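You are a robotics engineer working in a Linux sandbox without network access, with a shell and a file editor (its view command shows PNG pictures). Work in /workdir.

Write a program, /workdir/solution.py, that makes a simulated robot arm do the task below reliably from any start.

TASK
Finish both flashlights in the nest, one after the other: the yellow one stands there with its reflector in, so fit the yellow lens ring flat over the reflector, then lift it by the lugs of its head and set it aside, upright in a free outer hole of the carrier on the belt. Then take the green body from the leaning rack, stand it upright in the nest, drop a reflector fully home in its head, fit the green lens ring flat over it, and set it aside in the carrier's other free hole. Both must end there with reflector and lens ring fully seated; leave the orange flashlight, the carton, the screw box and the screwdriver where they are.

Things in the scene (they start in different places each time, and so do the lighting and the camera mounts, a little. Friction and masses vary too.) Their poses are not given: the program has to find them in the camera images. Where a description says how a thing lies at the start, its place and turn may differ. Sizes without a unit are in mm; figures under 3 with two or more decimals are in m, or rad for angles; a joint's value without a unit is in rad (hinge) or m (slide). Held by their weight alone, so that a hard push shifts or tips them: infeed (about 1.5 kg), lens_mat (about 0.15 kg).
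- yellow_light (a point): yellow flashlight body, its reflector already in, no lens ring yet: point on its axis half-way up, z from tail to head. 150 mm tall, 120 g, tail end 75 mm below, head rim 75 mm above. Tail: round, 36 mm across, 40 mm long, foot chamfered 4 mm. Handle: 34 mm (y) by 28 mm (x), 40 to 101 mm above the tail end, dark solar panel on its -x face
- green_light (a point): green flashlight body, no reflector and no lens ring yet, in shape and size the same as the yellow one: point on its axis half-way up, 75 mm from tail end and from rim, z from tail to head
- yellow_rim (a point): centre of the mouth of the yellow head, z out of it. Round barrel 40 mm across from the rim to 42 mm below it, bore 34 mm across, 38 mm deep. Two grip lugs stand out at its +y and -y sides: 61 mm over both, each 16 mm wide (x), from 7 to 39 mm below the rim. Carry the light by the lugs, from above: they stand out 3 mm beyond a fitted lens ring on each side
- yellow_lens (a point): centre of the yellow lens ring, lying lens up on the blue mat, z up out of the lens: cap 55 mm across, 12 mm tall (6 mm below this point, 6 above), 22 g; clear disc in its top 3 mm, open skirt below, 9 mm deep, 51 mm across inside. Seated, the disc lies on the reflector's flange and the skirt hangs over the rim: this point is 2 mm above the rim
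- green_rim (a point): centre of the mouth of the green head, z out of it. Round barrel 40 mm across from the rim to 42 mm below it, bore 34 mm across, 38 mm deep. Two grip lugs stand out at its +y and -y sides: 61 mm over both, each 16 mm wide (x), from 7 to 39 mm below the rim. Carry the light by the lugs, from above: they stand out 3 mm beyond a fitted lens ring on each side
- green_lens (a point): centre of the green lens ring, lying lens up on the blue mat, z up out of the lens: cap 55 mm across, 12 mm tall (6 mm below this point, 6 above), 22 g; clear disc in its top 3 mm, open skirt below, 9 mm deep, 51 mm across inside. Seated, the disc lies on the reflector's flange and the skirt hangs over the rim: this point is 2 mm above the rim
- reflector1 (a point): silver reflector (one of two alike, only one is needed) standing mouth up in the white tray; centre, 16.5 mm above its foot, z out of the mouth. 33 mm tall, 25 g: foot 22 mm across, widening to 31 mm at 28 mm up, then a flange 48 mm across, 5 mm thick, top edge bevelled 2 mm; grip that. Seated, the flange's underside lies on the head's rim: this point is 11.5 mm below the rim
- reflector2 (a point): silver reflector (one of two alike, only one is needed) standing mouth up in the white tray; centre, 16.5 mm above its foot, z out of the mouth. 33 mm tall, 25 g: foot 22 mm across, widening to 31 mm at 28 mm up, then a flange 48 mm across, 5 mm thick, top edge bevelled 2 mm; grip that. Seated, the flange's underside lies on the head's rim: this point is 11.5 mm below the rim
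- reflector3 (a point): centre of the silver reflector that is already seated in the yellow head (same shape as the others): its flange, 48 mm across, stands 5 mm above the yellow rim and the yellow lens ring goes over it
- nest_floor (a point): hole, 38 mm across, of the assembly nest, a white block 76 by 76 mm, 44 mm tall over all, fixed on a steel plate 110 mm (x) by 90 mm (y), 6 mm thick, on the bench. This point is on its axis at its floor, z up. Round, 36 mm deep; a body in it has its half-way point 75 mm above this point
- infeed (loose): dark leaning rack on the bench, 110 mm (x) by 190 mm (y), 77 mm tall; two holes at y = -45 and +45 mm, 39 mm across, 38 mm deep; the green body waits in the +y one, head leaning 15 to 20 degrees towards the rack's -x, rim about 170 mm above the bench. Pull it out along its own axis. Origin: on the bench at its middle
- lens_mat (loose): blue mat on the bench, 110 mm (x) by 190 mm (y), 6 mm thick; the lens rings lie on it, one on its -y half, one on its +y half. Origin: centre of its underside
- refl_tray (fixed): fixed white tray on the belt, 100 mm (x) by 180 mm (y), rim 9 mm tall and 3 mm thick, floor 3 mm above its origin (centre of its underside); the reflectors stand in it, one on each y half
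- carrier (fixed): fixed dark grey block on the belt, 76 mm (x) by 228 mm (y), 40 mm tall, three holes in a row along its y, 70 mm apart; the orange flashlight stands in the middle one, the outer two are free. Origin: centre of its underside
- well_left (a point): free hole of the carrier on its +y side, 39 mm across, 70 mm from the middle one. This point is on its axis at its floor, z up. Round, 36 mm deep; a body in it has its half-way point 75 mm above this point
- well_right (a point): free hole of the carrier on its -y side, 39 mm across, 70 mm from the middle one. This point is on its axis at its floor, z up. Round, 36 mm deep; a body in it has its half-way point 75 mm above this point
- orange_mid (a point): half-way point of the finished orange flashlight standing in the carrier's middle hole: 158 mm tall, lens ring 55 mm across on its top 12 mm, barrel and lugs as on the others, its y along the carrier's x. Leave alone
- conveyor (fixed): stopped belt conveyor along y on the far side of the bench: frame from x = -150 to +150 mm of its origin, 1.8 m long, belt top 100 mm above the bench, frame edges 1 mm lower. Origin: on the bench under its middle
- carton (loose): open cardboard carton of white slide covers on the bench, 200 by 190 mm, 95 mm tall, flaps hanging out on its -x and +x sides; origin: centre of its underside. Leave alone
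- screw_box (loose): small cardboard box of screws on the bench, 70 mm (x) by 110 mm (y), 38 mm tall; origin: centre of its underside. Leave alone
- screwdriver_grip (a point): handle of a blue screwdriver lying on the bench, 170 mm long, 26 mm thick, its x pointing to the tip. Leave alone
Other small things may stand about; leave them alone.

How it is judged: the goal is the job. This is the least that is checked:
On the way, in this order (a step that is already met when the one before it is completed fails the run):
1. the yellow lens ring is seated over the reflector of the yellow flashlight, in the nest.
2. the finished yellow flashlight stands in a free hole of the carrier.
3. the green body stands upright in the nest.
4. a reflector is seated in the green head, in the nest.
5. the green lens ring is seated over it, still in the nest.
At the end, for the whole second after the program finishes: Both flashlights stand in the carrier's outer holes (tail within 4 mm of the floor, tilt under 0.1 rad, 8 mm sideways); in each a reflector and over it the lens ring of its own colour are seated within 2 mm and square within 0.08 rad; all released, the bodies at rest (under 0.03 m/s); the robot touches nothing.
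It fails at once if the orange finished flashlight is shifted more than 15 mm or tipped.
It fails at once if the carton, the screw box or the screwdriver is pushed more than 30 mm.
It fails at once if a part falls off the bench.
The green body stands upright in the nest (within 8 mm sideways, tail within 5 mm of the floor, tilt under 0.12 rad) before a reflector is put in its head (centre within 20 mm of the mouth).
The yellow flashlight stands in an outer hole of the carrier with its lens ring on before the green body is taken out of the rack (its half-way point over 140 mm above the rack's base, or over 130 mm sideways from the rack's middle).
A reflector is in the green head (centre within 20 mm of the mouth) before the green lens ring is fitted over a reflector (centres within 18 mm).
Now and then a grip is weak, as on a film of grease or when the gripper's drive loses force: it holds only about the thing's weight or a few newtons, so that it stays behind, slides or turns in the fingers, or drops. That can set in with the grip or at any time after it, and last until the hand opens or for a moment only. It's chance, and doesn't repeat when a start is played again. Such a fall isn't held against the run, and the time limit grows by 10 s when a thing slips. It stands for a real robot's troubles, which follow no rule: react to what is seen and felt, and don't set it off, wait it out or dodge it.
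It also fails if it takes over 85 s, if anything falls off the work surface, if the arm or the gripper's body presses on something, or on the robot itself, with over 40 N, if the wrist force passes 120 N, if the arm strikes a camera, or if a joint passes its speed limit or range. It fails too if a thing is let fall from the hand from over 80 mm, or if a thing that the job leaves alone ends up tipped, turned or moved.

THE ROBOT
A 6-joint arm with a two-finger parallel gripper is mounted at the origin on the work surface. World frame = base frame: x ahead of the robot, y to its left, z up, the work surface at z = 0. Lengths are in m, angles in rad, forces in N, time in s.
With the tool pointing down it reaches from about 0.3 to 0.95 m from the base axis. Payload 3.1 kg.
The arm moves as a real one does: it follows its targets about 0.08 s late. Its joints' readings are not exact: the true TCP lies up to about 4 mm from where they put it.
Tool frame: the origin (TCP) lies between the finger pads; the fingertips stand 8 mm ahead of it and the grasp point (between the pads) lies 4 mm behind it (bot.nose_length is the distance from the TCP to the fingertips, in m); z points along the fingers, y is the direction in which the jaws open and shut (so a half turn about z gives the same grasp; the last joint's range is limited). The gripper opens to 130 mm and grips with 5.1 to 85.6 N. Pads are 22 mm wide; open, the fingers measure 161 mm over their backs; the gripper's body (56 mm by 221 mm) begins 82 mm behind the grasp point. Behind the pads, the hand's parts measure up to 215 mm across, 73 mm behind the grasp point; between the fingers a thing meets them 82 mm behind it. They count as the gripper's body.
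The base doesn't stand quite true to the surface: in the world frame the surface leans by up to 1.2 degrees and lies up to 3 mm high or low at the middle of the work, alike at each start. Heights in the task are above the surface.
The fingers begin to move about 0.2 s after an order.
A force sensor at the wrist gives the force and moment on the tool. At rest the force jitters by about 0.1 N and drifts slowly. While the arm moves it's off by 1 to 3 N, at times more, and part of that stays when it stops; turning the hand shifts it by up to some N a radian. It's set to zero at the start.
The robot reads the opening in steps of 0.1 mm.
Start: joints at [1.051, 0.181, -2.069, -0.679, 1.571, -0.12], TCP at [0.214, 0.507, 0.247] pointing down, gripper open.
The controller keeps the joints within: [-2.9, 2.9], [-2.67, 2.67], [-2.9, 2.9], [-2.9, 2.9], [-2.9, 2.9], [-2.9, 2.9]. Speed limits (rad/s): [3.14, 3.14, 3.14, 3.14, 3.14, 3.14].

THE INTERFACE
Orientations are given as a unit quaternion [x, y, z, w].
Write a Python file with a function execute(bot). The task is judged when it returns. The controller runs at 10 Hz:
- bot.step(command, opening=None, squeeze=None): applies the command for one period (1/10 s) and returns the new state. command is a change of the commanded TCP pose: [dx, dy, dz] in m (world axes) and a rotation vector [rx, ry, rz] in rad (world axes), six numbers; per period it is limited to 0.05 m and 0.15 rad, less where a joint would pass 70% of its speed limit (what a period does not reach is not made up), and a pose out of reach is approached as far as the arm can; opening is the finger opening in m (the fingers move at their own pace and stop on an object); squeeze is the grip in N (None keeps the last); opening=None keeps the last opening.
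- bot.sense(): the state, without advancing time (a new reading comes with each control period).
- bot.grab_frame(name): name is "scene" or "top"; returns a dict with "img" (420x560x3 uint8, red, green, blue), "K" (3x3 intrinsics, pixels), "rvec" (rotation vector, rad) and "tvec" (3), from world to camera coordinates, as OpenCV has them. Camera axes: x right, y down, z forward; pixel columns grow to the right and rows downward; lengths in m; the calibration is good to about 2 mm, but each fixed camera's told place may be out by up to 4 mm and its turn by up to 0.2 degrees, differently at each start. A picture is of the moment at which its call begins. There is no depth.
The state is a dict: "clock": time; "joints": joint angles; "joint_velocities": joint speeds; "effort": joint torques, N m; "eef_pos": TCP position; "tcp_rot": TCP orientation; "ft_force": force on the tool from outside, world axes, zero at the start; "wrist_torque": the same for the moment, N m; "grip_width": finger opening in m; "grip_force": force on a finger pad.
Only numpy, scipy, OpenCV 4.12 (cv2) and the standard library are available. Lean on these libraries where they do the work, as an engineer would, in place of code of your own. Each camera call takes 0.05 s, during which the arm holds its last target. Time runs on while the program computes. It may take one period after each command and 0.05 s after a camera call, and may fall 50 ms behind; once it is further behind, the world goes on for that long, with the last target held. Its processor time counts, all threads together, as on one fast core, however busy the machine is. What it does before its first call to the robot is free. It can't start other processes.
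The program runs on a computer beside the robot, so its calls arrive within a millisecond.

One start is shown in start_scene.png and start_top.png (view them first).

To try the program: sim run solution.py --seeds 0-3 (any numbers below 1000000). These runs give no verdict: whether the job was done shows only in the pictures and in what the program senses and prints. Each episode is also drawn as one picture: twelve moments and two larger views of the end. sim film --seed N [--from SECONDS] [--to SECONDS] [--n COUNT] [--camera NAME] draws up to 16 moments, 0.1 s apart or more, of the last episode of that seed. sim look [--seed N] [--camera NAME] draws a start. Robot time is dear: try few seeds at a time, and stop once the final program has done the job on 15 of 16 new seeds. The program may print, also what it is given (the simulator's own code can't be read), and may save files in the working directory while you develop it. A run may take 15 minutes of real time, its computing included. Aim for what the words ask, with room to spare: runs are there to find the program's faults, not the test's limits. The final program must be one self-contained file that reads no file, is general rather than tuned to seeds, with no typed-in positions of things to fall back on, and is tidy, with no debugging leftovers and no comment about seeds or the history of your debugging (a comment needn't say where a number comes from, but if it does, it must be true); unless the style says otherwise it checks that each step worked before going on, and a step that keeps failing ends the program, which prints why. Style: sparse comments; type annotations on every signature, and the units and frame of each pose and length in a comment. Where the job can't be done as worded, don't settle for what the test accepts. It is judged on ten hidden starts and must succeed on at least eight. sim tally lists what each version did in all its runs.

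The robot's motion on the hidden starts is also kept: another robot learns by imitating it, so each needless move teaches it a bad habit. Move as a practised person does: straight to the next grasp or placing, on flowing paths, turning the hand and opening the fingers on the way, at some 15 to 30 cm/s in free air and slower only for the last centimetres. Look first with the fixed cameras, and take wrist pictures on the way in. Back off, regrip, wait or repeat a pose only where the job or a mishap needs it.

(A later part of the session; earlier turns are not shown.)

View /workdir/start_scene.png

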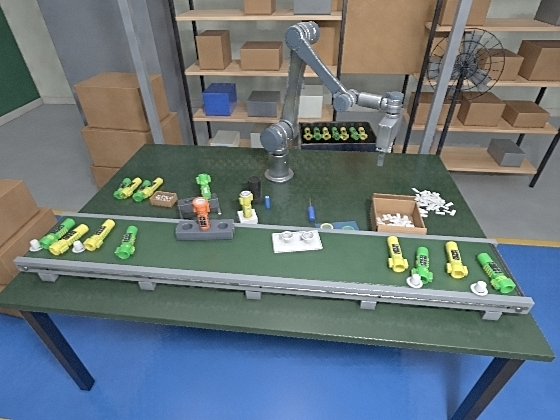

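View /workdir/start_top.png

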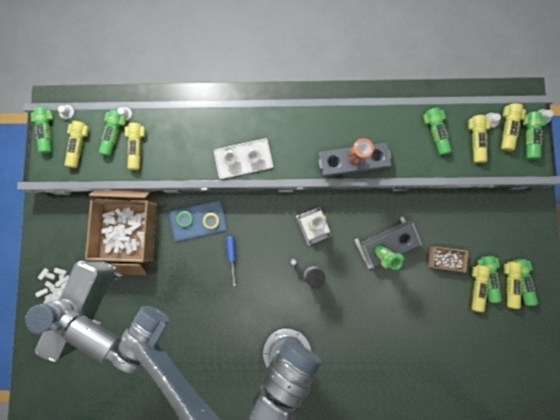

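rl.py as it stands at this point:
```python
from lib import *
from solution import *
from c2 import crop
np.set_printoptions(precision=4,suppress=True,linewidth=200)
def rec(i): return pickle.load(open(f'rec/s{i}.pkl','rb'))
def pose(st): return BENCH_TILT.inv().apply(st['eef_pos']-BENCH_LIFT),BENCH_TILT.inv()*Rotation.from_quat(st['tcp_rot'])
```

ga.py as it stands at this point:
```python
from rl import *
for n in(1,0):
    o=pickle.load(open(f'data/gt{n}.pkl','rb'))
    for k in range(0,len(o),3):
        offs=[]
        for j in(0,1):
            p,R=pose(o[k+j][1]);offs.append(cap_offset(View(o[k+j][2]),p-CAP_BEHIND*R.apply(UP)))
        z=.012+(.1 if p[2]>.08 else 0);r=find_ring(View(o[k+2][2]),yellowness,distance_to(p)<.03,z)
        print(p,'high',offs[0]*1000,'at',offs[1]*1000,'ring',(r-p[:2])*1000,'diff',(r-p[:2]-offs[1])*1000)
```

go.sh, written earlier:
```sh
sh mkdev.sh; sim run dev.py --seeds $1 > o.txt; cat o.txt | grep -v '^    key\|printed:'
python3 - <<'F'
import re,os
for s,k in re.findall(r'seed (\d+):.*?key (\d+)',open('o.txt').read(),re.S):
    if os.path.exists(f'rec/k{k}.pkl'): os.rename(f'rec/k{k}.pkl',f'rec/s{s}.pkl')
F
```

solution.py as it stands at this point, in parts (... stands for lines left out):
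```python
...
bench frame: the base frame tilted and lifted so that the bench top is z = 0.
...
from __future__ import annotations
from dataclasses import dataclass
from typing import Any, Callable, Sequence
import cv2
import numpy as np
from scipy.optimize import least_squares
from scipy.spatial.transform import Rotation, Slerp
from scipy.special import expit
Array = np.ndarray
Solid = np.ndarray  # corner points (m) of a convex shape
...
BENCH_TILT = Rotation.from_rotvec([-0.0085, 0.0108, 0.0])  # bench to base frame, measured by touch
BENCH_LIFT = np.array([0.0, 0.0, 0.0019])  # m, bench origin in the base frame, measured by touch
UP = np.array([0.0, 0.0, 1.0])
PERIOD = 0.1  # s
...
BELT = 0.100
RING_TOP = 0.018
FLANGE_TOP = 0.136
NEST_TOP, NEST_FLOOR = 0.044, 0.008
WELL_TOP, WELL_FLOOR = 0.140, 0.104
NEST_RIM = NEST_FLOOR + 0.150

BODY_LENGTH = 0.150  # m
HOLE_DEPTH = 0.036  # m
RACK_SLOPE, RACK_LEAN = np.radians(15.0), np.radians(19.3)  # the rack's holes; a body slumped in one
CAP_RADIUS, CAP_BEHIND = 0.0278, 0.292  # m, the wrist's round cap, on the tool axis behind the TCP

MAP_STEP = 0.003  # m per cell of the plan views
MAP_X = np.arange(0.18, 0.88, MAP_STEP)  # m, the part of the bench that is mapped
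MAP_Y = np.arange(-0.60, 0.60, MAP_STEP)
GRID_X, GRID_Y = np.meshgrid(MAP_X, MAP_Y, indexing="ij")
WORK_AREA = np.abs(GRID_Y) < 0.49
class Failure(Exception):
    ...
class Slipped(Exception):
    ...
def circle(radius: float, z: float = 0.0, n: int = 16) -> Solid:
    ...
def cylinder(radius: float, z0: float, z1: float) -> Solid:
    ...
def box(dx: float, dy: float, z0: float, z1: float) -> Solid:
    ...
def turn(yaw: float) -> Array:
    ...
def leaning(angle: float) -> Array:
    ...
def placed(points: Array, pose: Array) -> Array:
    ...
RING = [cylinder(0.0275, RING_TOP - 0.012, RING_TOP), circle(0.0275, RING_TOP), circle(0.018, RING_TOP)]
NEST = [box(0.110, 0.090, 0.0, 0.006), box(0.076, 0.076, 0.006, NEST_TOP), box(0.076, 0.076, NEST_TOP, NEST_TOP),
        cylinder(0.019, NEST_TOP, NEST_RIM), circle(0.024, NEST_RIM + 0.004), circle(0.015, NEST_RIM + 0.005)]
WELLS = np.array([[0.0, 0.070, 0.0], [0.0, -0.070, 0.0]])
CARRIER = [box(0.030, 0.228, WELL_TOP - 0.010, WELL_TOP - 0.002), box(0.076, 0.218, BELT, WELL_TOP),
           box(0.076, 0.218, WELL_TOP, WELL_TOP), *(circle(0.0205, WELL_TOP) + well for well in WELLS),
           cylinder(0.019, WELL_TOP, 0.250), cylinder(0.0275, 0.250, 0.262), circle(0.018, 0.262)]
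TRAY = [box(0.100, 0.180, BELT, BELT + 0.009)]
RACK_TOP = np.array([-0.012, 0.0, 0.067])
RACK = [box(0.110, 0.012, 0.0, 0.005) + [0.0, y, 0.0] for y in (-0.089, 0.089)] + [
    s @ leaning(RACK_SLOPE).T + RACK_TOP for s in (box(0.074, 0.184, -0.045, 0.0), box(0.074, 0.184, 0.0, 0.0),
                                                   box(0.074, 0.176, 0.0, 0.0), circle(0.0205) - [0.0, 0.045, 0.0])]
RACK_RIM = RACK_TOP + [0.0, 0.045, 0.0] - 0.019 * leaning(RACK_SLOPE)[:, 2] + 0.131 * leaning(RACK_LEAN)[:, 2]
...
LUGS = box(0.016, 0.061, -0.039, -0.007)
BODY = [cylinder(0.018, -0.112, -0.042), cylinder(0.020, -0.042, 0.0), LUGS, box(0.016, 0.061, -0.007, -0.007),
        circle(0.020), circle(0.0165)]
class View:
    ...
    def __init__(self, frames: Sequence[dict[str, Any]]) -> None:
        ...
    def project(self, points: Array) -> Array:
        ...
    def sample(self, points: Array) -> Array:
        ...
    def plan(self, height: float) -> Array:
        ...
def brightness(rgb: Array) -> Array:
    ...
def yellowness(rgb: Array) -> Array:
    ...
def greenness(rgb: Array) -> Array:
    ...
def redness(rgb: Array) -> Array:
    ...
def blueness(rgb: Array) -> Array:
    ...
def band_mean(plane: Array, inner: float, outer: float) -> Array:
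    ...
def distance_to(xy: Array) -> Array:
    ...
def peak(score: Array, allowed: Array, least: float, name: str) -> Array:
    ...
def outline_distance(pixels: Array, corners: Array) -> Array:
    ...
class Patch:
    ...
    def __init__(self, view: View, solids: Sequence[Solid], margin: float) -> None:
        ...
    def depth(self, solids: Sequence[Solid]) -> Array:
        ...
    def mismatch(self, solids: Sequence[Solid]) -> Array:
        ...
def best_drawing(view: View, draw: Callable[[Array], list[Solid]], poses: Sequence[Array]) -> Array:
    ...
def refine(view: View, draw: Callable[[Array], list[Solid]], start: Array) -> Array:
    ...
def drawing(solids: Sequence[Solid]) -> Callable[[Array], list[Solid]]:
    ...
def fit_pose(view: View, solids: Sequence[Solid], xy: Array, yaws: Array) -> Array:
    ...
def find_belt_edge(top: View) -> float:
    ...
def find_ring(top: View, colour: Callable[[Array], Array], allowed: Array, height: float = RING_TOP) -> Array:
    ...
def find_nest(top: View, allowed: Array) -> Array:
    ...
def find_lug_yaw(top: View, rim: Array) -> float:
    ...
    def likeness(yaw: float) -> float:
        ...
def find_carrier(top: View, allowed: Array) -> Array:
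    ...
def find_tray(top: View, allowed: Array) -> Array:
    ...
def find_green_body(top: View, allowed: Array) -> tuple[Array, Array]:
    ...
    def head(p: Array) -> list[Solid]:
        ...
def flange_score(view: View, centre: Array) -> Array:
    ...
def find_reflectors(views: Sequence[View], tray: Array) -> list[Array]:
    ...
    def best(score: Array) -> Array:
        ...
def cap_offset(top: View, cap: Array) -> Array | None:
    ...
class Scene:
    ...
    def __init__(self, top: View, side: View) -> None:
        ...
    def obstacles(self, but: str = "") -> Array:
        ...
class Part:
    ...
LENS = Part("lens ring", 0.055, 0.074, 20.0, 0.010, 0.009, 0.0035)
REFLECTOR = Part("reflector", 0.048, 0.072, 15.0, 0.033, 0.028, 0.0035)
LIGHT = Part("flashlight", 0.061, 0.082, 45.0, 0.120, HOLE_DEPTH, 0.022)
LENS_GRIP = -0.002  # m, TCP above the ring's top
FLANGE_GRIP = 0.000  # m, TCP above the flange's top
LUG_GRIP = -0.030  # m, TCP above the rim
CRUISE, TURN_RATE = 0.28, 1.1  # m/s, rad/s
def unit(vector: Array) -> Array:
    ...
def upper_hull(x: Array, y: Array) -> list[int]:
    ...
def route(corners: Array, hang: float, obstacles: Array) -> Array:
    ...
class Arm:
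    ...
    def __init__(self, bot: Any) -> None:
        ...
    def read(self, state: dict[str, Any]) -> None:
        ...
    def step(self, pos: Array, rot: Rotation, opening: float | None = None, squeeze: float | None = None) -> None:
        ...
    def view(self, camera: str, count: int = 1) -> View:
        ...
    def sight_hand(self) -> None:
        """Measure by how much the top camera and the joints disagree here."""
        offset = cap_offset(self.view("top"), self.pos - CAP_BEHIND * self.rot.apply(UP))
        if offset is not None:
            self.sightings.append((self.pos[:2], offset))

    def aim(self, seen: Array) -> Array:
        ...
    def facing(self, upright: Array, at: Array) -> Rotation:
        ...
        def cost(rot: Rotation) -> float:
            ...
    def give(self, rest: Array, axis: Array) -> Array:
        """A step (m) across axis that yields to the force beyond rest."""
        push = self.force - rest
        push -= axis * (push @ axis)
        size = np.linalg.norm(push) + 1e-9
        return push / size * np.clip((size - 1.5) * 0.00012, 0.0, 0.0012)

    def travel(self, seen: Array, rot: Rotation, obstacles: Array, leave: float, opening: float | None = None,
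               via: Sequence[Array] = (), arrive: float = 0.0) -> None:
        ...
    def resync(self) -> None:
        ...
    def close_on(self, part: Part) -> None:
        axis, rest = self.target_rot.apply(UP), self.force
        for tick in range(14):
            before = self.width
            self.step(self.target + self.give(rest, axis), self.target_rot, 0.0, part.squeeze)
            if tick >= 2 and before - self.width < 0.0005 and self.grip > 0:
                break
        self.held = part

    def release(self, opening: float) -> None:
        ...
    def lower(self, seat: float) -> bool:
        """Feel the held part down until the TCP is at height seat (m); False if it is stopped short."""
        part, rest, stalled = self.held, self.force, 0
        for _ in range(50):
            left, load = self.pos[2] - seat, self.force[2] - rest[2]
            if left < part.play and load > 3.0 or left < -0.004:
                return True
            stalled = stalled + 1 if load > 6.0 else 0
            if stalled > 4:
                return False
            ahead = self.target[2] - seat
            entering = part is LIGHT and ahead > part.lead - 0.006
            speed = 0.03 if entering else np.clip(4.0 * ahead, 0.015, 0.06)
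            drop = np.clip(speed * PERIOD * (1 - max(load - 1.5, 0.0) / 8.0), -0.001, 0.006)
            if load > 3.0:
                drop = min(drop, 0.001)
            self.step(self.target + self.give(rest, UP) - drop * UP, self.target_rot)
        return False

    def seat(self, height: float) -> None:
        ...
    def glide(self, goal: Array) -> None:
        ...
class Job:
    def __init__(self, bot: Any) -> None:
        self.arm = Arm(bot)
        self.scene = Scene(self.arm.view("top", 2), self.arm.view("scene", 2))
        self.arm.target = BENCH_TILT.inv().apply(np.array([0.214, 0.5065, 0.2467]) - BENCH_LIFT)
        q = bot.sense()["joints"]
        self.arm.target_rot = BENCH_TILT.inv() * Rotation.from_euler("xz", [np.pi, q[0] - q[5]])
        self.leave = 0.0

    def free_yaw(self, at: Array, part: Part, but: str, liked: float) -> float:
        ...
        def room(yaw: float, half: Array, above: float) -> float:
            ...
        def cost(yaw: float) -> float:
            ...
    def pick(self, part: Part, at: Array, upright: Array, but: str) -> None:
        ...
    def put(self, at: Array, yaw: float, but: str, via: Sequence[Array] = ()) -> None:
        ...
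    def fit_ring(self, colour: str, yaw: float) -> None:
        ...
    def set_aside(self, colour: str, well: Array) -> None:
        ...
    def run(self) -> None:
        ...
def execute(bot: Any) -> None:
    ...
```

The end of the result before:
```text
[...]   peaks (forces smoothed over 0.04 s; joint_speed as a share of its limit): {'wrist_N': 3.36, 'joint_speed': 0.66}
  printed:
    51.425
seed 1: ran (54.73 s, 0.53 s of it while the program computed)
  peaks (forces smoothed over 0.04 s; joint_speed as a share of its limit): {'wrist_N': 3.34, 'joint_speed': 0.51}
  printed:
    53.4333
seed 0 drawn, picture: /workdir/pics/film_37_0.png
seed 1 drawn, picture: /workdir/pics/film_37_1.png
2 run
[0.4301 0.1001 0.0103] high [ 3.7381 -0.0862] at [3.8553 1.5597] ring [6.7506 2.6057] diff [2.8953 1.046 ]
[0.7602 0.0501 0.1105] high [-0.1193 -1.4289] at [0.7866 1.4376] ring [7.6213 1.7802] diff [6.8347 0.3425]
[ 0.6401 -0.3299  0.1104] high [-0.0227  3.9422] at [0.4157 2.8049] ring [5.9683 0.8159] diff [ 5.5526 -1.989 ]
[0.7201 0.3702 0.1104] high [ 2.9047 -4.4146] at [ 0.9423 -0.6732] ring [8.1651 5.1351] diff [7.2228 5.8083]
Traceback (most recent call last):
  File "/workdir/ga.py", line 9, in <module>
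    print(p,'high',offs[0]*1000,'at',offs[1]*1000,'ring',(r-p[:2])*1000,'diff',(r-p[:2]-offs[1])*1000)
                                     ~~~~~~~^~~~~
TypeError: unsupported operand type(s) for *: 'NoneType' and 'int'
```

```bash
cd /workdir; cat > ga.py <<'E'
from rl import *
import solution
np.set_printoptions(precision=2)
D=[]
for n in(1,0):
    o=pickle.load(open(f'data/gt{n}.pkl','rb'))
    for k in range(0,len(o),3):
        obs=[]
        for j in(0,1,2):
            p,R=pose(o[k+j][1]);V=View(o[k+j][2]);c=p-.285*R.apply(UP);f=cap_offset(V,c)
            if f is not None: obs.append((n,'cap',p,R,V,V.project(c+[*f,0])))
            if j==1: pa,Ra,fa=p,R,f
        z=.012+(.1 if pa[2]>.08 else 0);r=find_ring(V,yellowness,distance_to(pa)<.03,z)
        obs.append((n,'ring',np.r_[pa[:2],z],Ra,V,V.project(np.r_[r,z])));D+=obs
        print(pa,len(obs),'ring',(r-pa[:2])*1000,'diff',None if fa is None else (r-pa[:2]-fa)*1000)
def res(x,per):
    out=[]
    for n,kind,p,R,V,uv in D:
        c=x[3+8*n:11+8*n];a=np.arctan2(p[1],p[0]);P=p.copy()
        if kind=='cap': P=p-(.285+x[0]/1000)*R.apply(UP)+turn(a)@np.r_[x[1:3]+per*c[6:],0]/1000
        eye=-V.rot.T@V.shift;P=eye+Rotation.from_rotvec(c[3:6]/1000).apply(P-eye)+c[:3]/1000
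        out+=list((V.project(P)-uv)*np.linalg.norm(P-eye)/360*1000)
    return np.r_[out,x[3:]*.15]
for per in(0,1):
    r=least_squares(res,np.zeros(19),args=(per,),loss='soft_l1');print(r.x[:3],r.x[3:11],r.x[11:],np.std(r.fun[:-16]))
for d,e in zip(D,r.fun[:-16].reshape(-1,2)):print(d[0],d[1],d[2],e)
E
python3 ga.py
```

```text
[0.43 0.1  0.01] 4 ring [6.75 2.61] diff [2.12 0.43]
[0.76 0.05 0.11] 4 ring [7.62 1.78] diff [3.22 0.16]
[ 0.64 -0.33  0.11] 4 ring [5.97 0.82] diff [3.04 0.7 ]
[0.72 0.37 0.11] 4 ring [8.17 5.14] diff [4.25 2.84]
[0.25 0.3  0.01] 4 ring [ 6.65 10.16] diff [5.3  7.47]
[ 0.43 -0.13  0.01] 3 ring [-0.08  6.71] diff [ 1.6  -1.15]
[0.76 0.08 0.11] 3 ring [-0.47  7.3 ] diff [4.35 1.17]
[ 0.64 -0.33  0.11] 4 ring [0.02 6.25] diff [3.29 0.02]
[0.75 0.37 0.11] 4 ring [-0.28  8.69] diff [4.13 2.39]
[0.27 0.36 0.01] 4 ring [-1.16  9.57] diff [0.03 3.67]
[-6.2  -0.5   0.32] [-2.26  1.16  2.96  4.94 -0.87  0.15  0.    0.  ] [ 3.18 -4.75  7.08  6.52 -1.33 -2.14  0.    0.  ] 1.240837253469815
[-6.18 -0.51  0.38] [-2.71  2.38  2.99  3.97 -1.21  0.42  0.05 -0.62] [ 3.51 -6.27  6.98  7.73 -1.1  -2.4  -0.05  0.62] 1.2153588691874084
1 cap [0.43 0.1  0.28] [0.74 0.85]
1 cap [0.43 0.1  0.01] [0.13 0.42]
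1 cap [ 0.43 -0.08  0.28] [-1.07  0.07]
1 ring [0.43 0.1  0.01] [-1.14  0.94]
1 cap [0.76 0.05 0.28] [-0.35 -0.36]
1 cap [0.76 0.05 0.11] [ 1.16 -0.34]
1 cap [ 0.73 -0.2   0.28] [-1.99 -0.06]
1 ring [0.76 0.05 0.11] [-0.1  -0.23]
1 cap [ 0.64 -0.33  0.28] [0.14 0.39]
1 cap [ 0.64 -0.33  0.11] [-1.55 -0.15]
1 cap [ 0.71 -0.11  0.28] [2.28 0.19]
1 ring [ 0.64 -0.33  0.11] [0.32 0.7 ]
1 cap [0.72 0.37 0.28] [-2.25  0.38]
1 cap [0.72 0.37 0.11] [ 0.63 -2.43]
1 cap [0.8  0.12 0.28] [-1.62 -0.04]
1 ring [0.72 0.37 0.11] [ 0.31 -1.06]
1 cap [0.25 0.3  0.28] [-0.12  0.64]
1 cap [0.25 0.3  0.01] [ 0.24 -2.83]
1 cap [0.35 0.17 0.28] [ 1.09 -1.28]
1 ring [0.25 0.3  0.01] [4.56 1.6 ]
0 cap [ 0.43 -0.13  0.28] [ 0.01 -0.79]
0 cap [ 0.43 -0.13  0.01] [1.04 0.67]
0 ring [ 0.43 -0.13  0.01] [-0.49  0.79]
0 cap [0.76 0.08 0.28] [ 0.88 -1.65]
0 cap [0.76 0.08 0.11] [ 0.42 -1.54]
0 ring [0.76 0.08 0.11] [-0.17 -0.58]
0 cap [ 0.64 -0.33  0.28] [-0.87  0.46]
0 cap [ 0.64 -0.33  0.11] [-1.62  0.29]
0 cap [ 0.71 -0.11  0.28] [ 1.35 -3.71]
0 ring [ 0.64 -0.33  0.11] [-0.36  0.61]
0 cap [0.75 0.37 0.28] [-0.66  1.61]
0 cap [0.75 0.37 0.11] [ 1.25 -1.83]
0 cap [0.83 0.11 0.28] [-1.29  1.04]
0 ring [0.75 0.37 0.11] [-0.01 -0.69]
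0 cap [0.27 0.36 0.28] [-0.21 -0.19]
0 cap [0.27 0.36 0.01] [0.74 0.47]
0 cap [0.39 0.22 0.28] [-0.58  0.94]
0 ring [0.27 0.36 0.01] [1.02 0.27]
```

```bash
cd /workdir; cat > gb.py <<'E'
from rl import *
np.set_printoptions(precision=2)
ims=[];A=[]
for n in(1,0):
    o=pickle.load(open(f'data/gt{n}.pkl','rb'))
    for k in range(len(o)):
        p,R=pose(o[k][1]);V=View(o[k][2][:1]);c=p-.28*R.apply(UP);f=cap_offset(V,c)
        if f is None: f=np.zeros(2)
        x,y=np.mgrid[-80:81,-80:81]*.0005
        g=V.sample(c+[*f,0]+np.dstack([x,y,0*x])@turn(o[k][1]['joints'][0]).T);A.append(g)
        ims.append(cv2.resize(((g[...,::-1]-g[60:100,60:100].mean())*3+128).clip(0,255).astype(np.uint8),(240,240)))
ims+=[ims[0]*0]*2
cv2.imwrite('t.png',np.vstack([np.hstack(ims[i:i+8]) for i in range(0,32,8)]))
E
python3 gb.py
```

View /workdir/t.png

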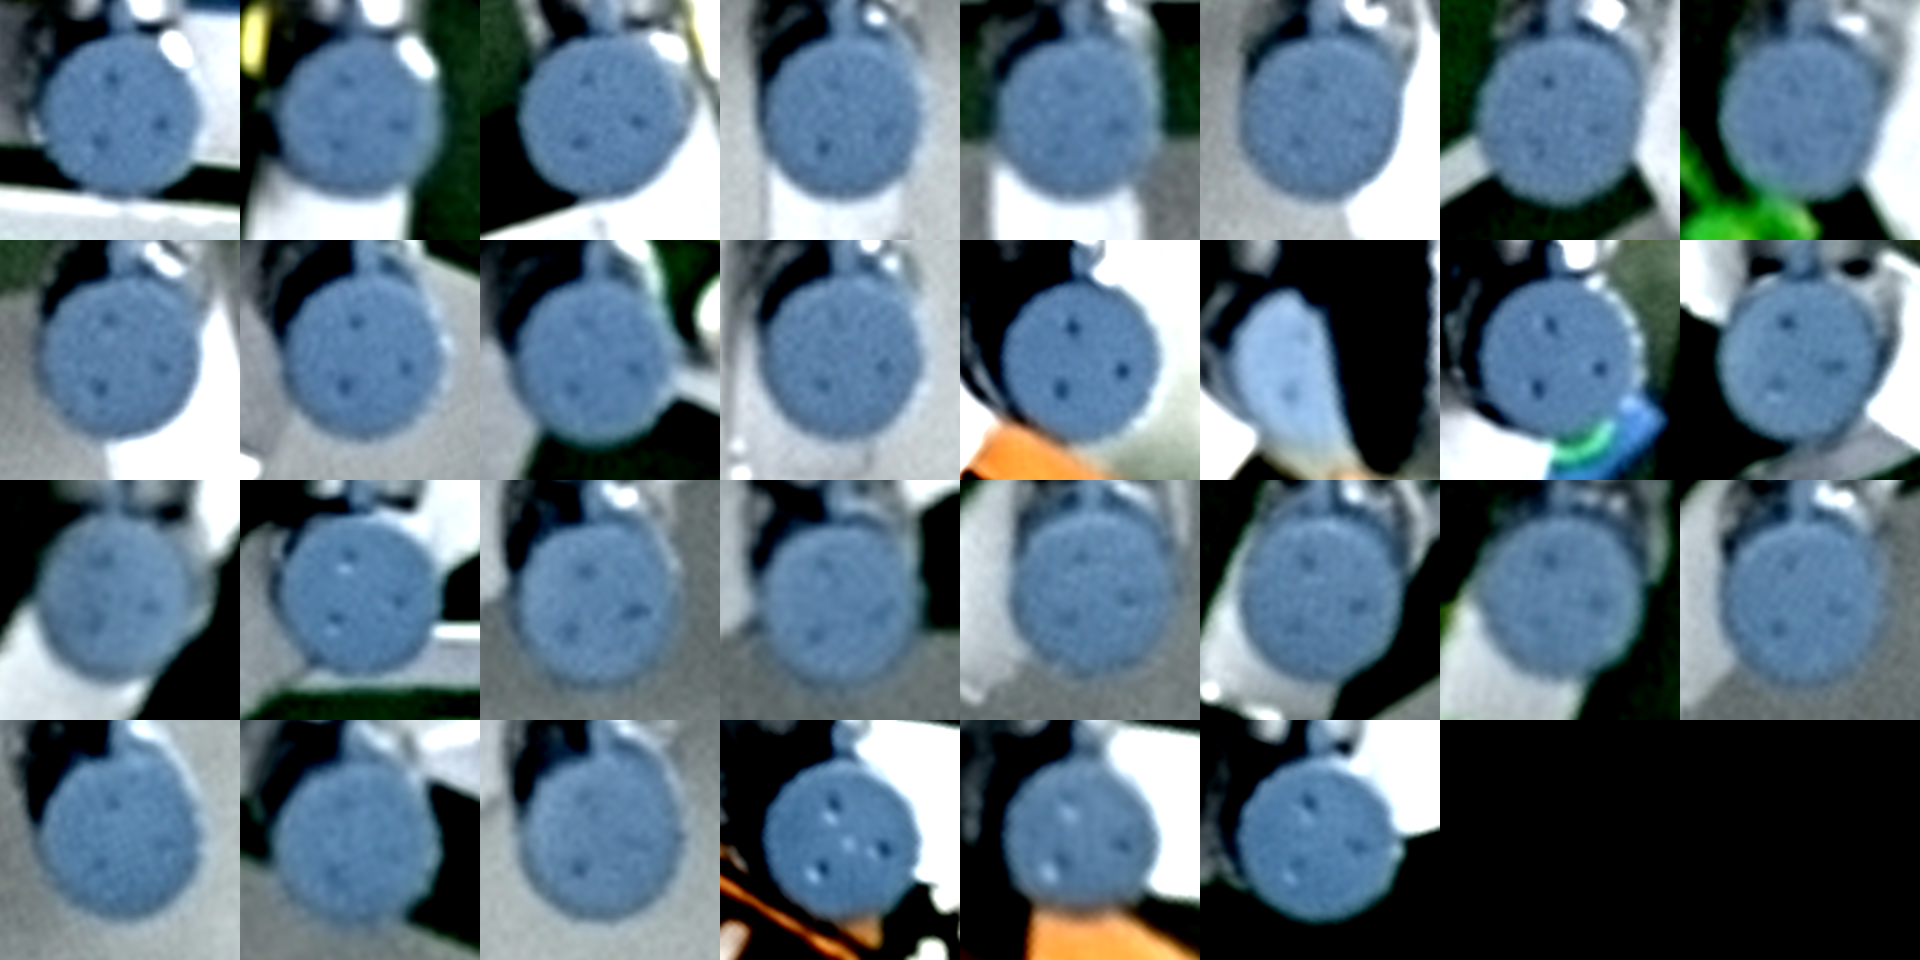

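```bash
cd /workdir; sed -i 's/V=View(o\[k+j\]\[2\]);c=p-.285/V=View(o[k+j][2][:1]);c=p-.28/; s/(.285+x/(.28+x/' ga.py; sed -i 's/obs.append((n,.ring.,np.r_\[pa\[:2\],z\],Ra,V,V.project(np.r_\[r,z\])));D+=obs/obs.append((n,"ring",np.r_[pa[:2],z],Ra,V,V.project(np.r_[r,z])));D+=obs if pa[0]>.3 else obs[:1]/' ga.py; python3 ga.py
```

```text
[0.43 0.1  0.01] 4 ring [6.75 2.61] diff [1.57 0.02]
[0.76 0.05 0.11] 4 ring [7.63 1.78] diff [0.66 0.03]
[ 0.64 -0.33  0.11] 4 ring [5.97 0.83] diff [1.2  2.71]
[0.72 0.37 0.11] 4 ring [8.18 5.14] diff [1.9  0.84]
[0.25 0.3  0.01] 4 ring [6.75 7.8 ] diff [5.86 3.78]
[ 0.43 -0.13  0.01] 4 ring [-0.08  6.71] diff [ 1.19 -0.42]
[0.76 0.08 0.11] 3 ring [-0.47  7.31] diff [2.02 0.77]
[ 0.64 -0.33  0.11] 4 ring [-0.    6.24] diff [1.29 1.93]
[0.75 0.37 0.11] 4 ring [-0.3   8.69] diff [2.11 0.46]
[0.27 0.36 0.01] 4 ring [-1.15  9.55] diff [0.21 1.88]
[-0.98 -0.31  0.01] [-2.91  1.88  2.86  3.97 -1.24  1.13  0.    0.  ] [ 2.93 -3.63  6.06  5.27 -1.71 -1.47  0.    0.  ] 0.8160775662169301
[-0.98 -0.28  0.03] [-2.73  2.44  3.06  3.52 -1.09  1.25 -0.17 -0.27] [ 2.67 -4.27  5.78  5.77 -1.95 -1.55  0.17  0.27] 0.8126631823612973
1 cap [0.43 0.1  0.28] [0.53 0.64]
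1 cap [0.43 0.1  0.01] [0.62 0.  ]
1 cap [ 0.43 -0.08  0.28] [0.18 0.06]
1 ring [0.43 0.1  0.01] [-0.68  0.9 ]
1 cap [0.76 0.05 0.28] [-0.57 -0.23]
1 cap [0.76 0.05 0.11] [ 1.14 -0.3 ]
1 cap [ 0.73 -0.2   0.28] [-0.51 -0.07]
1 ring [0.76 0.05 0.11] [-0.18  0.02]
1 cap [ 0.64 -0.33  0.28] [0.21 0.39]
1 cap [ 0.64 -0.33  0.11] [-1.3  -0.39]
1 cap [ 0.71 -0.11  0.28] [ 0.19 -0.17]
1 ring [ 0.64 -0.33  0.11] [0.24 0.35]
1 cap [0.72 0.37 0.28] [-1.38  0.84]
1 cap [0.72 0.37 0.11] [ 0.99 -2.03]
1 cap [0.8  0.12 0.28] [-0.75  0.05]
1 ring [0.72 0.37 0.11] [ 0.73 -0.32]
1 cap [0.25 0.3  0.28] [ 0.12 -0.25]
0 cap [ 0.43 -0.13  0.28] [ 0.39 -0.38]
0 cap [ 0.43 -0.13  0.01] [1.38 0.45]
0 cap [0.44 0.06 0.28] [0.  1.9]
0 ring [ 0.43 -0.13  0.01] [-0.06  0.81]
0 cap [0.76 0.08 0.28] [ 1.47 -1.66]
0 cap [0.76 0.08 0.11] [ 0.46 -1.62]
0 ring [0.76 0.08 0.11] [-0.06 -0.38]
0 cap [ 0.64 -0.33  0.28] [-0.65  0.11]
0 cap [ 0.64 -0.33  0.11] [-1.36  0.11]
0 cap [ 0.71 -0.11  0.28] [-0.62 -1.32]
0 ring [ 0.64 -0.33  0.11] [-0.12  0.4 ]
0 cap [0.75 0.37 0.28] [-0.45  1.49]
0 cap [0.75 0.37 0.11] [ 1.17 -1.87]
0 cap [0.83 0.11 0.28] [-0.72  0.89]
0 ring [0.75 0.37 0.11] [ 0.12 -0.2 ]
0 cap [0.27 0.36 0.28] [-0.01  0.25]
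```

```bash
cd /workdir; cat >> ga.py <<'E'
def bk(V,uv,z):
    eye=-V.rot.T@V.shift;d=V.rot.T@np.linalg.solve(V.k,np.r_[uv,1]);return eye+d*(z-eye[2])/d[2]
rings=[d for d in D if d[1]=='ring']
def rs(x,mode):
    out=[]
    for n,_,pr,_,Vr,ur in rings:
        orr=bk(Vr,ur,pr[2])-pr
        for m,kind,p,R,V,uv in D:
            if m==n and kind=='cap' and np.linalg.norm(p[:2]-pr[:2])<.01:
                c=p-(.28+x[0]/1000)*R.apply(UP)+(turn(np.arctan2(p[1],p[0])) if mode else np.eye(3))@np.r_[x[1:3],0]/1000
                out.append(np.r_[p,(orr-(bk(V,uv,c[2])-c))[:2]*1000])
    return np.array(out)
for mode in(0,1):
    r=least_squares(lambda x:rs(x,mode)[:,3:].ravel(),np.zeros(3));print(r.x,r.fun.std());print(rs(r.x,mode))
E
python3 ga.py | tail -34
```

```text
[ 1.09 -1.49 -1.39] 1.0163141171905372
[[ 0.43  0.1   0.28 -0.1   0.22]
 [ 0.43  0.1   0.01  0.2  -1.27]
 [ 0.76  0.05  0.28 -0.59  1.25]
 [ 0.76  0.05  0.11 -0.29 -1.31]
 [ 0.64 -0.33  0.28 -0.51  0.76]
 [ 0.64 -0.33  0.11  0.1   0.9 ]
 [ 0.72  0.37  0.28 -2.18  2.18]
 [ 0.72  0.37  0.11  0.91 -0.11]
 [ 0.43 -0.13  0.28  0.94 -0.04]
 [ 0.43 -0.13  0.01 -0.18 -1.97]
 [ 0.76  0.08  0.28  1.04 -0.89]
 [ 0.76  0.08  0.11  1.06 -0.54]
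 [ 0.64 -0.33  0.28  0.36  0.05]
 [ 0.64 -0.33  0.11  0.2   0.12]
 [ 0.75  0.37  0.28 -2.11  1.16]
 [ 0.75  0.37  0.11  1.14 -0.5 ]]
[ 2.42 -2.12 -1.3 ] 1.0469675493641095
[[ 0.43  0.1   0.28 -0.16  0.01]
 [ 0.43  0.1   0.01  0.08 -1.52]
 [ 0.76  0.05  0.28 -0.3   1.26]
 [ 0.76  0.05  0.11 -0.16 -1.31]
 [ 0.64 -0.33  0.28 -0.89  1.3 ]
 [ 0.64 -0.33  0.11 -0.4   1.57]
 [ 0.72  0.37  0.28 -1.21  2.1 ]
 [ 0.72  0.37  0.11  1.72 -0.31]
 [ 0.43 -0.13  0.28  0.25  0.44]
 [ 0.43 -0.13  0.01 -0.93 -1.42]
 [ 0.76  0.08  0.28  1.38 -0.92]
 [ 0.76  0.08  0.11  1.25 -0.59]
 [ 0.64 -0.33  0.28 -0.03  0.6 ]
 [ 0.64 -0.33  0.11 -0.3   0.8 ]
 [ 0.75  0.37  0.28 -1.13  1.08]
 [ 0.75  0.37  0.11  1.96 -0.7 ]]
```

```bash
cd /workdir; python3 - <<'E'
s=open('solution.py').read()
s=s.replace("CAP_RADIUS, CAP_BEHIND = 0.0278, 0.292  # m, the wrist's round cap, on the tool axis behind the TCP",
"CAP_RADIUS, CAP_BEHIND = 0.0278, 0.2805  # m, the wrist's round cap, on the tool axis behind the TCP\nCAP_ASIDE = np.array([-0.0012, -0.0010, 0.0])  # m, its offset as measured against rings set down by the arm")
s=s.replace("self.pos - CAP_BEHIND * self.rot.apply(UP))","self.pos - CAP_BEHIND * self.rot.apply(UP) + CAP_ASIDE)")
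s=s.replace("""        part, rest, stalled = self.held, self.force, 0
        for _ in range(50):""","""        part, rest, heights = self.held, self.force, []
        for _ in range(50):""")
s=s.replace("""            stalled = stalled + 1 if load > 6.0 else 0
            if stalled > 4:
                return False""","""            heights = heights + [left] if load > 3.0 else []
            if len(heights) > 5 and heights[-6] - left < 0.0004:
                return False""")
s=s.replace("(size - 1.5) * 0.00012, 0.0, 0.0012","(size - 1.0) * 0.00015, 0.0, 0.0015")
s=s.replace("""            before = self.width
""","""            before = self.width
            if tick == 1:
                self.resync()
""") if 0 else s
s=s.replace("np.array([0.214, 0.5065, 0.2467])","np.array([0.2142, 0.5063, 0.2467])")
open('solution.py','w').write(s)
E
time sh go.sh 0-3
```

```text
seed 0: ran (40.75 s, 0.65 s of it while the program computed)
  peaks (forces smoothed over 0.04 s; joint_speed as a share of its limit): {'wrist_N': 27.95, 'joint_speed': 0.58}
      0.0 travel    3.3s w=74.0 g=0 F=[5.0, 6.0, 1.0] to [370.1, 214.1, 16.3] off [6.2, 3.2] n1 err [0.3, -0.4, 0.3] 
      3.3 close_on  0.5s w=54.5 g=20 F=[0.0, 0.0, 1.0] moved [0.0, 0.0, 0.0] 
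      3.8 travel    2.2s w=54.5 g=20 F=[1.0, 1.0, 2.0] to [464.7, -99.2, 184.9] off [6.1, 0.6] n2 err [0.8, 0.3, 4.2] 
      6.0 lower     0.7s w=54.5 g=20 F=[1.0, 0.0, 7.0] left -0.3 moved [1.1, 0.5] True
      7.5 close_on  0.5s w=60.8 g=45 F=[0.0, 0.0, 0.0] moved [0.0, 0.0, 0.0] 
      8.1 travel    2.9s w=60.7 g=45 F=[5.0, 5.0, 2.0] to [610.6, 284.4, 270.5] off [8.3, 3.1] n3 err [0.4, -0.1, 3.9] 
     11.0 lower     1.0s w=60.7 g=45 F=[4.0, 2.0, 11.0] left 6.2 moved [0.5, 0.5] True
     12.3 travel    3.8s w=82.0 g=0 F=[4.0, 4.0, 3.0] to [329.8, -297.2, 144.5] off [7.1, 1.8] n4 err [-0.3, -0.3, 0.5] 
     16.1 close_on  0.5s w=60.7 g=45 F=[0.0, 0.0, 0.0] moved [0.0, 0.0, 0.0] 
     16.6 travel    2.2s w=60.7 g=45 F=[4.0, 5.0, 4.0] to [464.3, -98.7, 175.2] off [5.4, 1.0] n5 err [-0.0, 0.8, 3.7] 
     18.8 lower     1.3s w=60.7 g=45 F=[9.0, 1.0, 19.0] left 2.7 moved [-0.7, -0.0] True
     20.4 travel    2.2s w=72.0 g=0 F=[1.0, 1.0, 2.0] to [686.0, -166.4, 136.3] off [6.9, -0.4] n6 err [0.0, 0.3, 0.3] 
     22.6 close_on  0.5s w=47.0 g=15 F=[0.0, 0.0, 0.0] moved [0.0, 0.0, 0.0] 
     23.1 travel    1.8s w=47.0 g=15 F=[1.0, 1.0, 1.0] to [464.9, -99.7, 203.1] off [5.0, 1.3] n7 err [0.3, 0.0, 4.8] 
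     24.9 lower     1.0s w=47.0 g=15 F=[1.0, 1.0, 7.0] left -0.3 moved [0.7, -0.2] True
     26.2 travel    2.9s w=74.0 g=0 F=[2.0, 1.0, 2.0] to [399.0, 304.0, 16.3] off [6.2, 5.1] n8 err [1.0, -1.2, 0.2] 
     29.1 close_on  0.5s w=54.1 g=20 F=[0.0, 0.0, 1.0] moved [0.0, 0.0, 0.0] 
     29.6 travel    2.4s w=54.1 g=20 F=[1.0, 2.0, 1.0] to [465.3, -99.7, 184.8] off [5.4, 1.5] n9 err [0.7, 0.2, 4.3] 
     32.0 lower     1.0s w=54.1 g=20 F=[0.0, 0.0, 3.0] left -5.2 moved [0.0, 0.3] True
     33.8 close_on  0.5s w=60.7 g=45 F=[0.0, 0.0, 1.0] moved [0.0, 0.0, 0.0] 
     34.3 travel    2.4s w=60.7 g=45 F=[2.0, 1.0, 4.0] to [624.8, 145.0, 271.1] off [7.7, 3.0] n10 err [0.2, -0.3, 3.7] 
     36.6 lower     1.4s w=60.7 g=45 F=[1.0, 1.0, 6.0] left -0.5 moved [0.4, 0.7] True
    end 39.35
seed 1: ran (38.48 s, 0.68 s of it while the program computed)
  peaks (forces smoothed over 0.04 s; joint_speed as a share of its limit): {'wrist_N': 14.05, 'joint_speed': 0.37}
      0.0 travel    3.1s w=74.0 g=0 F=[2.0, 1.0, 2.0] to [432.1, 354.4, 16.3] off [-0.7, 8.1] n1 err [0.2, 0.0, 0.2] 
      3.1 close_on  0.5s w=54.7 g=20 F=[0.0, 0.0, 0.0] moved [0.0, 0.0, 0.0] 
      3.6 travel    2.2s w=54.1 g=20 F=[2.0, 1.0, 2.0] to [413.9, 50.5, 180.5] off [-1.4, 7.9] n2 err [-0.4, 0.4, 3.0] 
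      5.8 lower     0.6s w=54.1 g=20 F=[2.0, 0.0, 11.0] left 0.6 moved [1.3, 1.1] True
      7.3 close_on  0.5s w=60.7 g=45 F=[1.0, 2.0, 1.0] moved [0.1, 0.6, 0.0] 
      7.8 travel    2.4s w=60.7 g=45 F=[2.0, 2.0, 3.0] to [648.5, -157.3, 273.5] off [-0.3, 5.6] n3 err [0.2, 0.0, 4.6] 
     10.2 lower     1.4s w=60.7 g=45 F=[2.0, 2.0, 7.0] left -0.3 moved [0.5, -0.1] True
     11.9 travel    2.8s w=82.0 g=0 F=[6.0, 2.0, 2.0] to [306.7, -308.1, 144.8] off [-1.4, 6.3] n4 err [-0.4, -0.6, 0.8] 
     14.8 close_on  0.5s w=60.7 g=45 F=[1.0, 0.0, 1.0] moved [0.0, 0.0, 0.0] 
     15.3 travel    2.7s w=60.7 g=45 F=[7.0, 2.0, 4.0] to [413.8, 52.1, 175.8] off [-1.1, 5.7] n5 err [-0.4, 1.1, 3.8] 
     17.9 lower     1.2s w=60.7 g=45 F=[2.0, 1.0, 7.0] left 1.9 moved [0.1, 0.7] True
     19.4 travel    2.4s w=72.0 g=0 F=[1.0, 1.0, 1.0] to [647.7, 242.9, 136.5] off [-0.9, 8.2] n6 err [0.3, -0.5, 0.4] 
     21.9 close_on  0.5s w=47.0 g=15 F=[0.0, 0.0, 0.0] moved [0.0, 0.0, 0.0] 
     22.4 travel    2.1s w=47.0 g=15 F=[1.0, 1.0, 1.0] to [413.8, 51.8, 199.9] off [0.7, 5.9] n7 err [0.1, 0.4, 3.8] 
     24.4 lower     0.9s w=47.0 g=15 F=[0.0, 1.0, 4.0] left -0.1 moved [0.2, 0.3] True
     25.6 travel    2.1s w=74.0 g=0 F=[3.0, 1.0, 1.0] to [431.3, 266.7, 16.9] off [-1.1, 8.9] n8 err [0.3, 0.0, 0.6] 
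     27.8 close_on  0.5s w=54.8 g=20 F=[1.0, 1.0, 1.0] moved [0.0, 0.0, 0.0] 
     28.3 travel    1.9s w=54.8 g=20 F=[2.0, 2.0, 1.0] to [413.4, 51.8, 180.8] off [-1.9, 8.3] n9 err [-0.5, 0.8, 3.3] 
     30.1 lower     0.6s w=54.8 g=20 F=[1.0, 0.0, 8.0] left -0.0 moved [0.6, 0.4] True
     31.6 close_on  0.5s w=60.7 g=45 F=[0.0, 0.0, 1.0] moved [0.0, 0.0, 0.0] 
     32.1 travel    2.2s w=60.7 g=45 F=[2.0, 1.0, 3.0] to [663.0, -17.4, 270.9] off [0.0, 5.7] n10 err [0.1, 0.5, 3.9] 
     34.4 lower     1.4s w=60.7 g=45 F=[3.0, 1.0, 9.0] left -0.2 moved [0.6, 0.2] True
    end 37.075
seed 2: ran (39.77 s, 0.37 s of it while the program computed)
  peaks (forces smoothed over 0.04 s; joint_speed as a share of its limit): {'wrist_N': 19.67, 'joint_speed': 0.51}
      0.0 travel    2.8s w=74.0 g=0 F=[1.0, 2.0, 2.0] to [422.2, 336.4, 16.5] off [7.6, 2.7] n1 err [0.1, -0.0, 0.3] 
      2.8 close_on  0.5s w=55.0 g=20 F=[0.0, 0.0, 0.0] moved [0.0, 0.0, 0.0] 
      3.3 travel    1.8s w=55.0 g=20 F=[1.0, 4.0, 1.0] to [447.7, 95.0, 184.7] off [7.2, 1.5] n2 err [-0.5, 0.5, 3.8] 
      5.2 lower     0.7s w=55.0 g=20 F=[1.0, 1.0, 10.0] left -0.1 moved [1.1, 0.3] True
      6.8 close_on  0.5s w=60.8 g=45 F=[1.0, 0.0, 1.0] moved [0.0, 0.0, 0.0] 
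      7.3 travel    2.4s w=60.8 g=45 F=[2.0, 1.0, 3.0] to [608.9, 323.5, 269.6] off [7.9, 4.6] n3 err [0.1, 0.4, 3.7] 
      9.7 lower     1.3s w=60.8 g=45 F=[1.0, 1.0, 4.0] left -0.5 moved [0.1, 0.6] True
     11.3 travel    3.5s w=82.0 g=0 F=[2.0, 2.0, 2.0] to [356.0, -224.0, 145.2] off [7.9, 4.6] n3 err [-0.3, -1.1, 1.1] 
     14.9 close_on  0.5s w=61.3 g=45 F=[2.0, 0.0, 1.0] moved [-0.1, -0.0, -0.0] 
     15.4 travel    2.5s w=61.3 g=45 F=[3.0, 2.0, 3.0] to [447.6, 95.3, 176.9] off [7.0, 3.3] n4 err [-0.8, 1.4, 4.0] 
     17.8 lower     2.0s w=61.3 g=45 F=[10.0, 3.0, 17.0] left 1.5 moved [-3.7, -2.2] True
     20.1 travel    2.4s w=72.0 g=0 F=[1.0, 8.0, 2.0] to [651.9, -129.9, 136.6] off [8.3, 0.4] n5 err [-0.1, -0.1, 0.5] 
     22.6 close_on  0.5s w=47.0 g=15 F=[0.0, 0.0, 1.0] moved [0.0, 0.0, 0.0] 
     23.1 travel    2.1s w=47.0 g=15 F=[1.0, 1.0, 2.0] to [448.2, 94.3, 199.7] off [7.4, 2.3] n6 err [-0.0, 0.6, 3.6] 
     25.1 lower     0.9s w=47.0 g=15 F=[1.0, 0.0, 5.0] left -0.2 moved [0.2, 0.2] True
     26.3 travel    2.6s w=74.0 g=0 F=[1.0, 2.0, 2.0] to [389.6, 435.4, 17.1] off [7.5, 4.6] n7 err [-0.2, 0.9, 0.8] 
     28.9 close_on  0.5s w=54.7 g=20 F=[1.0, 0.0, 0.0] moved [0.0, 0.0, 0.0] 
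     29.4 travel    2.2s w=54.7 g=20 F=[1.0, 1.0, 1.0] to [448.0, 93.2, 182.6] off [6.7, 4.1] n8 err [-0.3, -0.1, 3.4] 
     31.6 lower     0.6s w=54.7 g=20 F=[1.0, 0.0, 8.0] left 0.4 moved [0.7, 0.3] True
     33.1 close_on  0.5s w=61.3 g=45 F=[1.0, 0.0, 1.0] moved [0.1, -0.0, 0.0] 
     33.6 travel    2.0s w=61.3 g=45 F=[2.0, 1.0, 3.0] to [628.4, 185.9, 271.5] off [7.8, 2.9] n9 err [0.2, 0.0, 4.0] 
     35.7 lower     1.4s w=61.3 g=45 F=[1.0, 0.0, 6.0] left -0.4 moved [0.4, 0.8] True
    end 38.3667
seed 3: ran (41.77 s, 0.37 s of it while the program computed)
  peaks (forces smoothed over 0.04 s; joint_speed as a share of its limit): {'wrist_N': 34.45, 'joint_speed': 0.49}
      0.0 travel    3.3s w=74.0 g=0 F=[2.0, 1.0, 2.0] to [482.8, 204.3, 16.2] off [4.0, 0.9] n1 err [-0.0, 0.1, 0.2] 
      3.3 close_on  0.6s w=54.6 g=5 F=[0.0, 1.0, 0.0] moved [0.0, 0.0, 0.0] 
      3.9 travel    2.2s w=54.6 g=4 F=[1.0, 1.0, 1.0] to [409.8, -123.4, 184.8] off [4.0, -0.5] n2 err [0.0, 0.8, 3.8] 
      6.2 lower     0.9s w=54.2 g=20 F=[1.0, 1.0, 10.0] left -3.2 moved [1.3, 0.5] True
      7.9 close_on  0.5s w=60.8 g=45 F=[0.0, 0.0, 1.0] moved [0.0, 0.0, 0.0] 
      8.4 travel    2.3s w=60.8 g=45 F=[2.0, 2.0, 3.0] to [677.2, -176.5, 268.2] off [4.7, -2.9] n3 err [-0.1, 0.1, 3.4] 
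     10.7 lower     1.3s w=60.8 g=45 F=[2.0, 0.0, 6.0] left -0.3 moved [0.4, 0.4] True
     12.3 travel    2.8s w=82.0 g=0 F=[3.0, 3.0, 2.0] to [419.9, -317.9, 144.5] off [4.9, -1.2] n4 err [-0.4, 0.0, 0.4] 
     15.2 close_on  0.5s w=60.8 g=45 F=[1.0, 1.0, 0.0] moved [0.0, 0.0, 0.0] 
     15.7 travel    2.7s w=60.8 g=45 F=[2.0, 2.0, 3.0] to [409.9, -122.5, 172.4] off [3.4, -1.8] n5 err [-0.1, 0.8, 3.2] 
     18.3 lower     1.5s w=60.7 g=45 F=[19.0, 4.0, 30.0] left 2.1 moved [-2.8, 0.1] True
     20.1 travel    2.9s w=72.0 g=0 F=[1.0, 1.0, 2.0] to [672.3, 225.2, 136.4] off [4.1, 0.6] n6 err [0.2, -0.5, 0.3] 
     23.1 close_on  0.5s w=46.9 g=15 F=[0.0, 0.0, 1.0] moved [0.0, 0.0, 0.0] 
     23.6 travel    2.4s w=46.9 g=15 F=[1.0, 1.0, 2.0] to [410.6, -122.7, 204.4] off [3.0, -1.3] n7 err [0.4, 0.6, 4.7] 
     26.0 lower     1.0s w=46.9 g=15 F=[1.0, 1.0, 9.0] left 0.2 moved [0.9, -0.3] True
     27.3 travel    2.8s w=74.0 g=0 F=[3.0, 1.0, 2.0] to [495.6, 292.1, 17.0] off [4.1, 0.7] n8 err [0.4, -0.7, 0.7] 
     30.2 close_on  0.5s w=55.0 g=20 F=[0.0, 0.0, 1.0] moved [0.0, 0.0, 0.0] 
     30.7 travel    2.6s w=55.0 g=20 F=[2.0, 1.0, 1.0] to [410.5, -122.0, 185.4] off [2.5, -0.6] n9 err [0.0, 1.4, 4.2] 
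     33.2 lower     0.7s w=55.0 g=20 F=[1.0, 1.0, 12.0] left 0.2 moved [1.2, -0.4] True
     34.8 close_on  0.5s w=60.8 g=45 F=[1.0, 1.0, 1.0] moved [0.0, 0.0, 0.0] 
     35.3 travel    2.4s w=60.8 g=45 F=[2.0, 1.0, 2.0] to [685.0, -38.6, 271.9] off [4.6, -1.1] n10 err [0.1, -0.4, 4.2] 
     37.7 lower     1.4s w=60.8 g=45 F=[2.0, 1.0, 9.0] left -0.3 moved [0.8, 0.5] True
    end 40.3667
seed 0 drawn, picture: /workdir/pics/film_41_0.png
seed 1 drawn, picture: /workdir/pics/film_41_1.png
seed 2 drawn, picture: /workdir/pics/film_41_2.png
seed 3 drawn, picture: /workdir/pics/film_41_3.png
4 run

real	1m50.233s
user	0m0.083s
sys	0m0.025s
```

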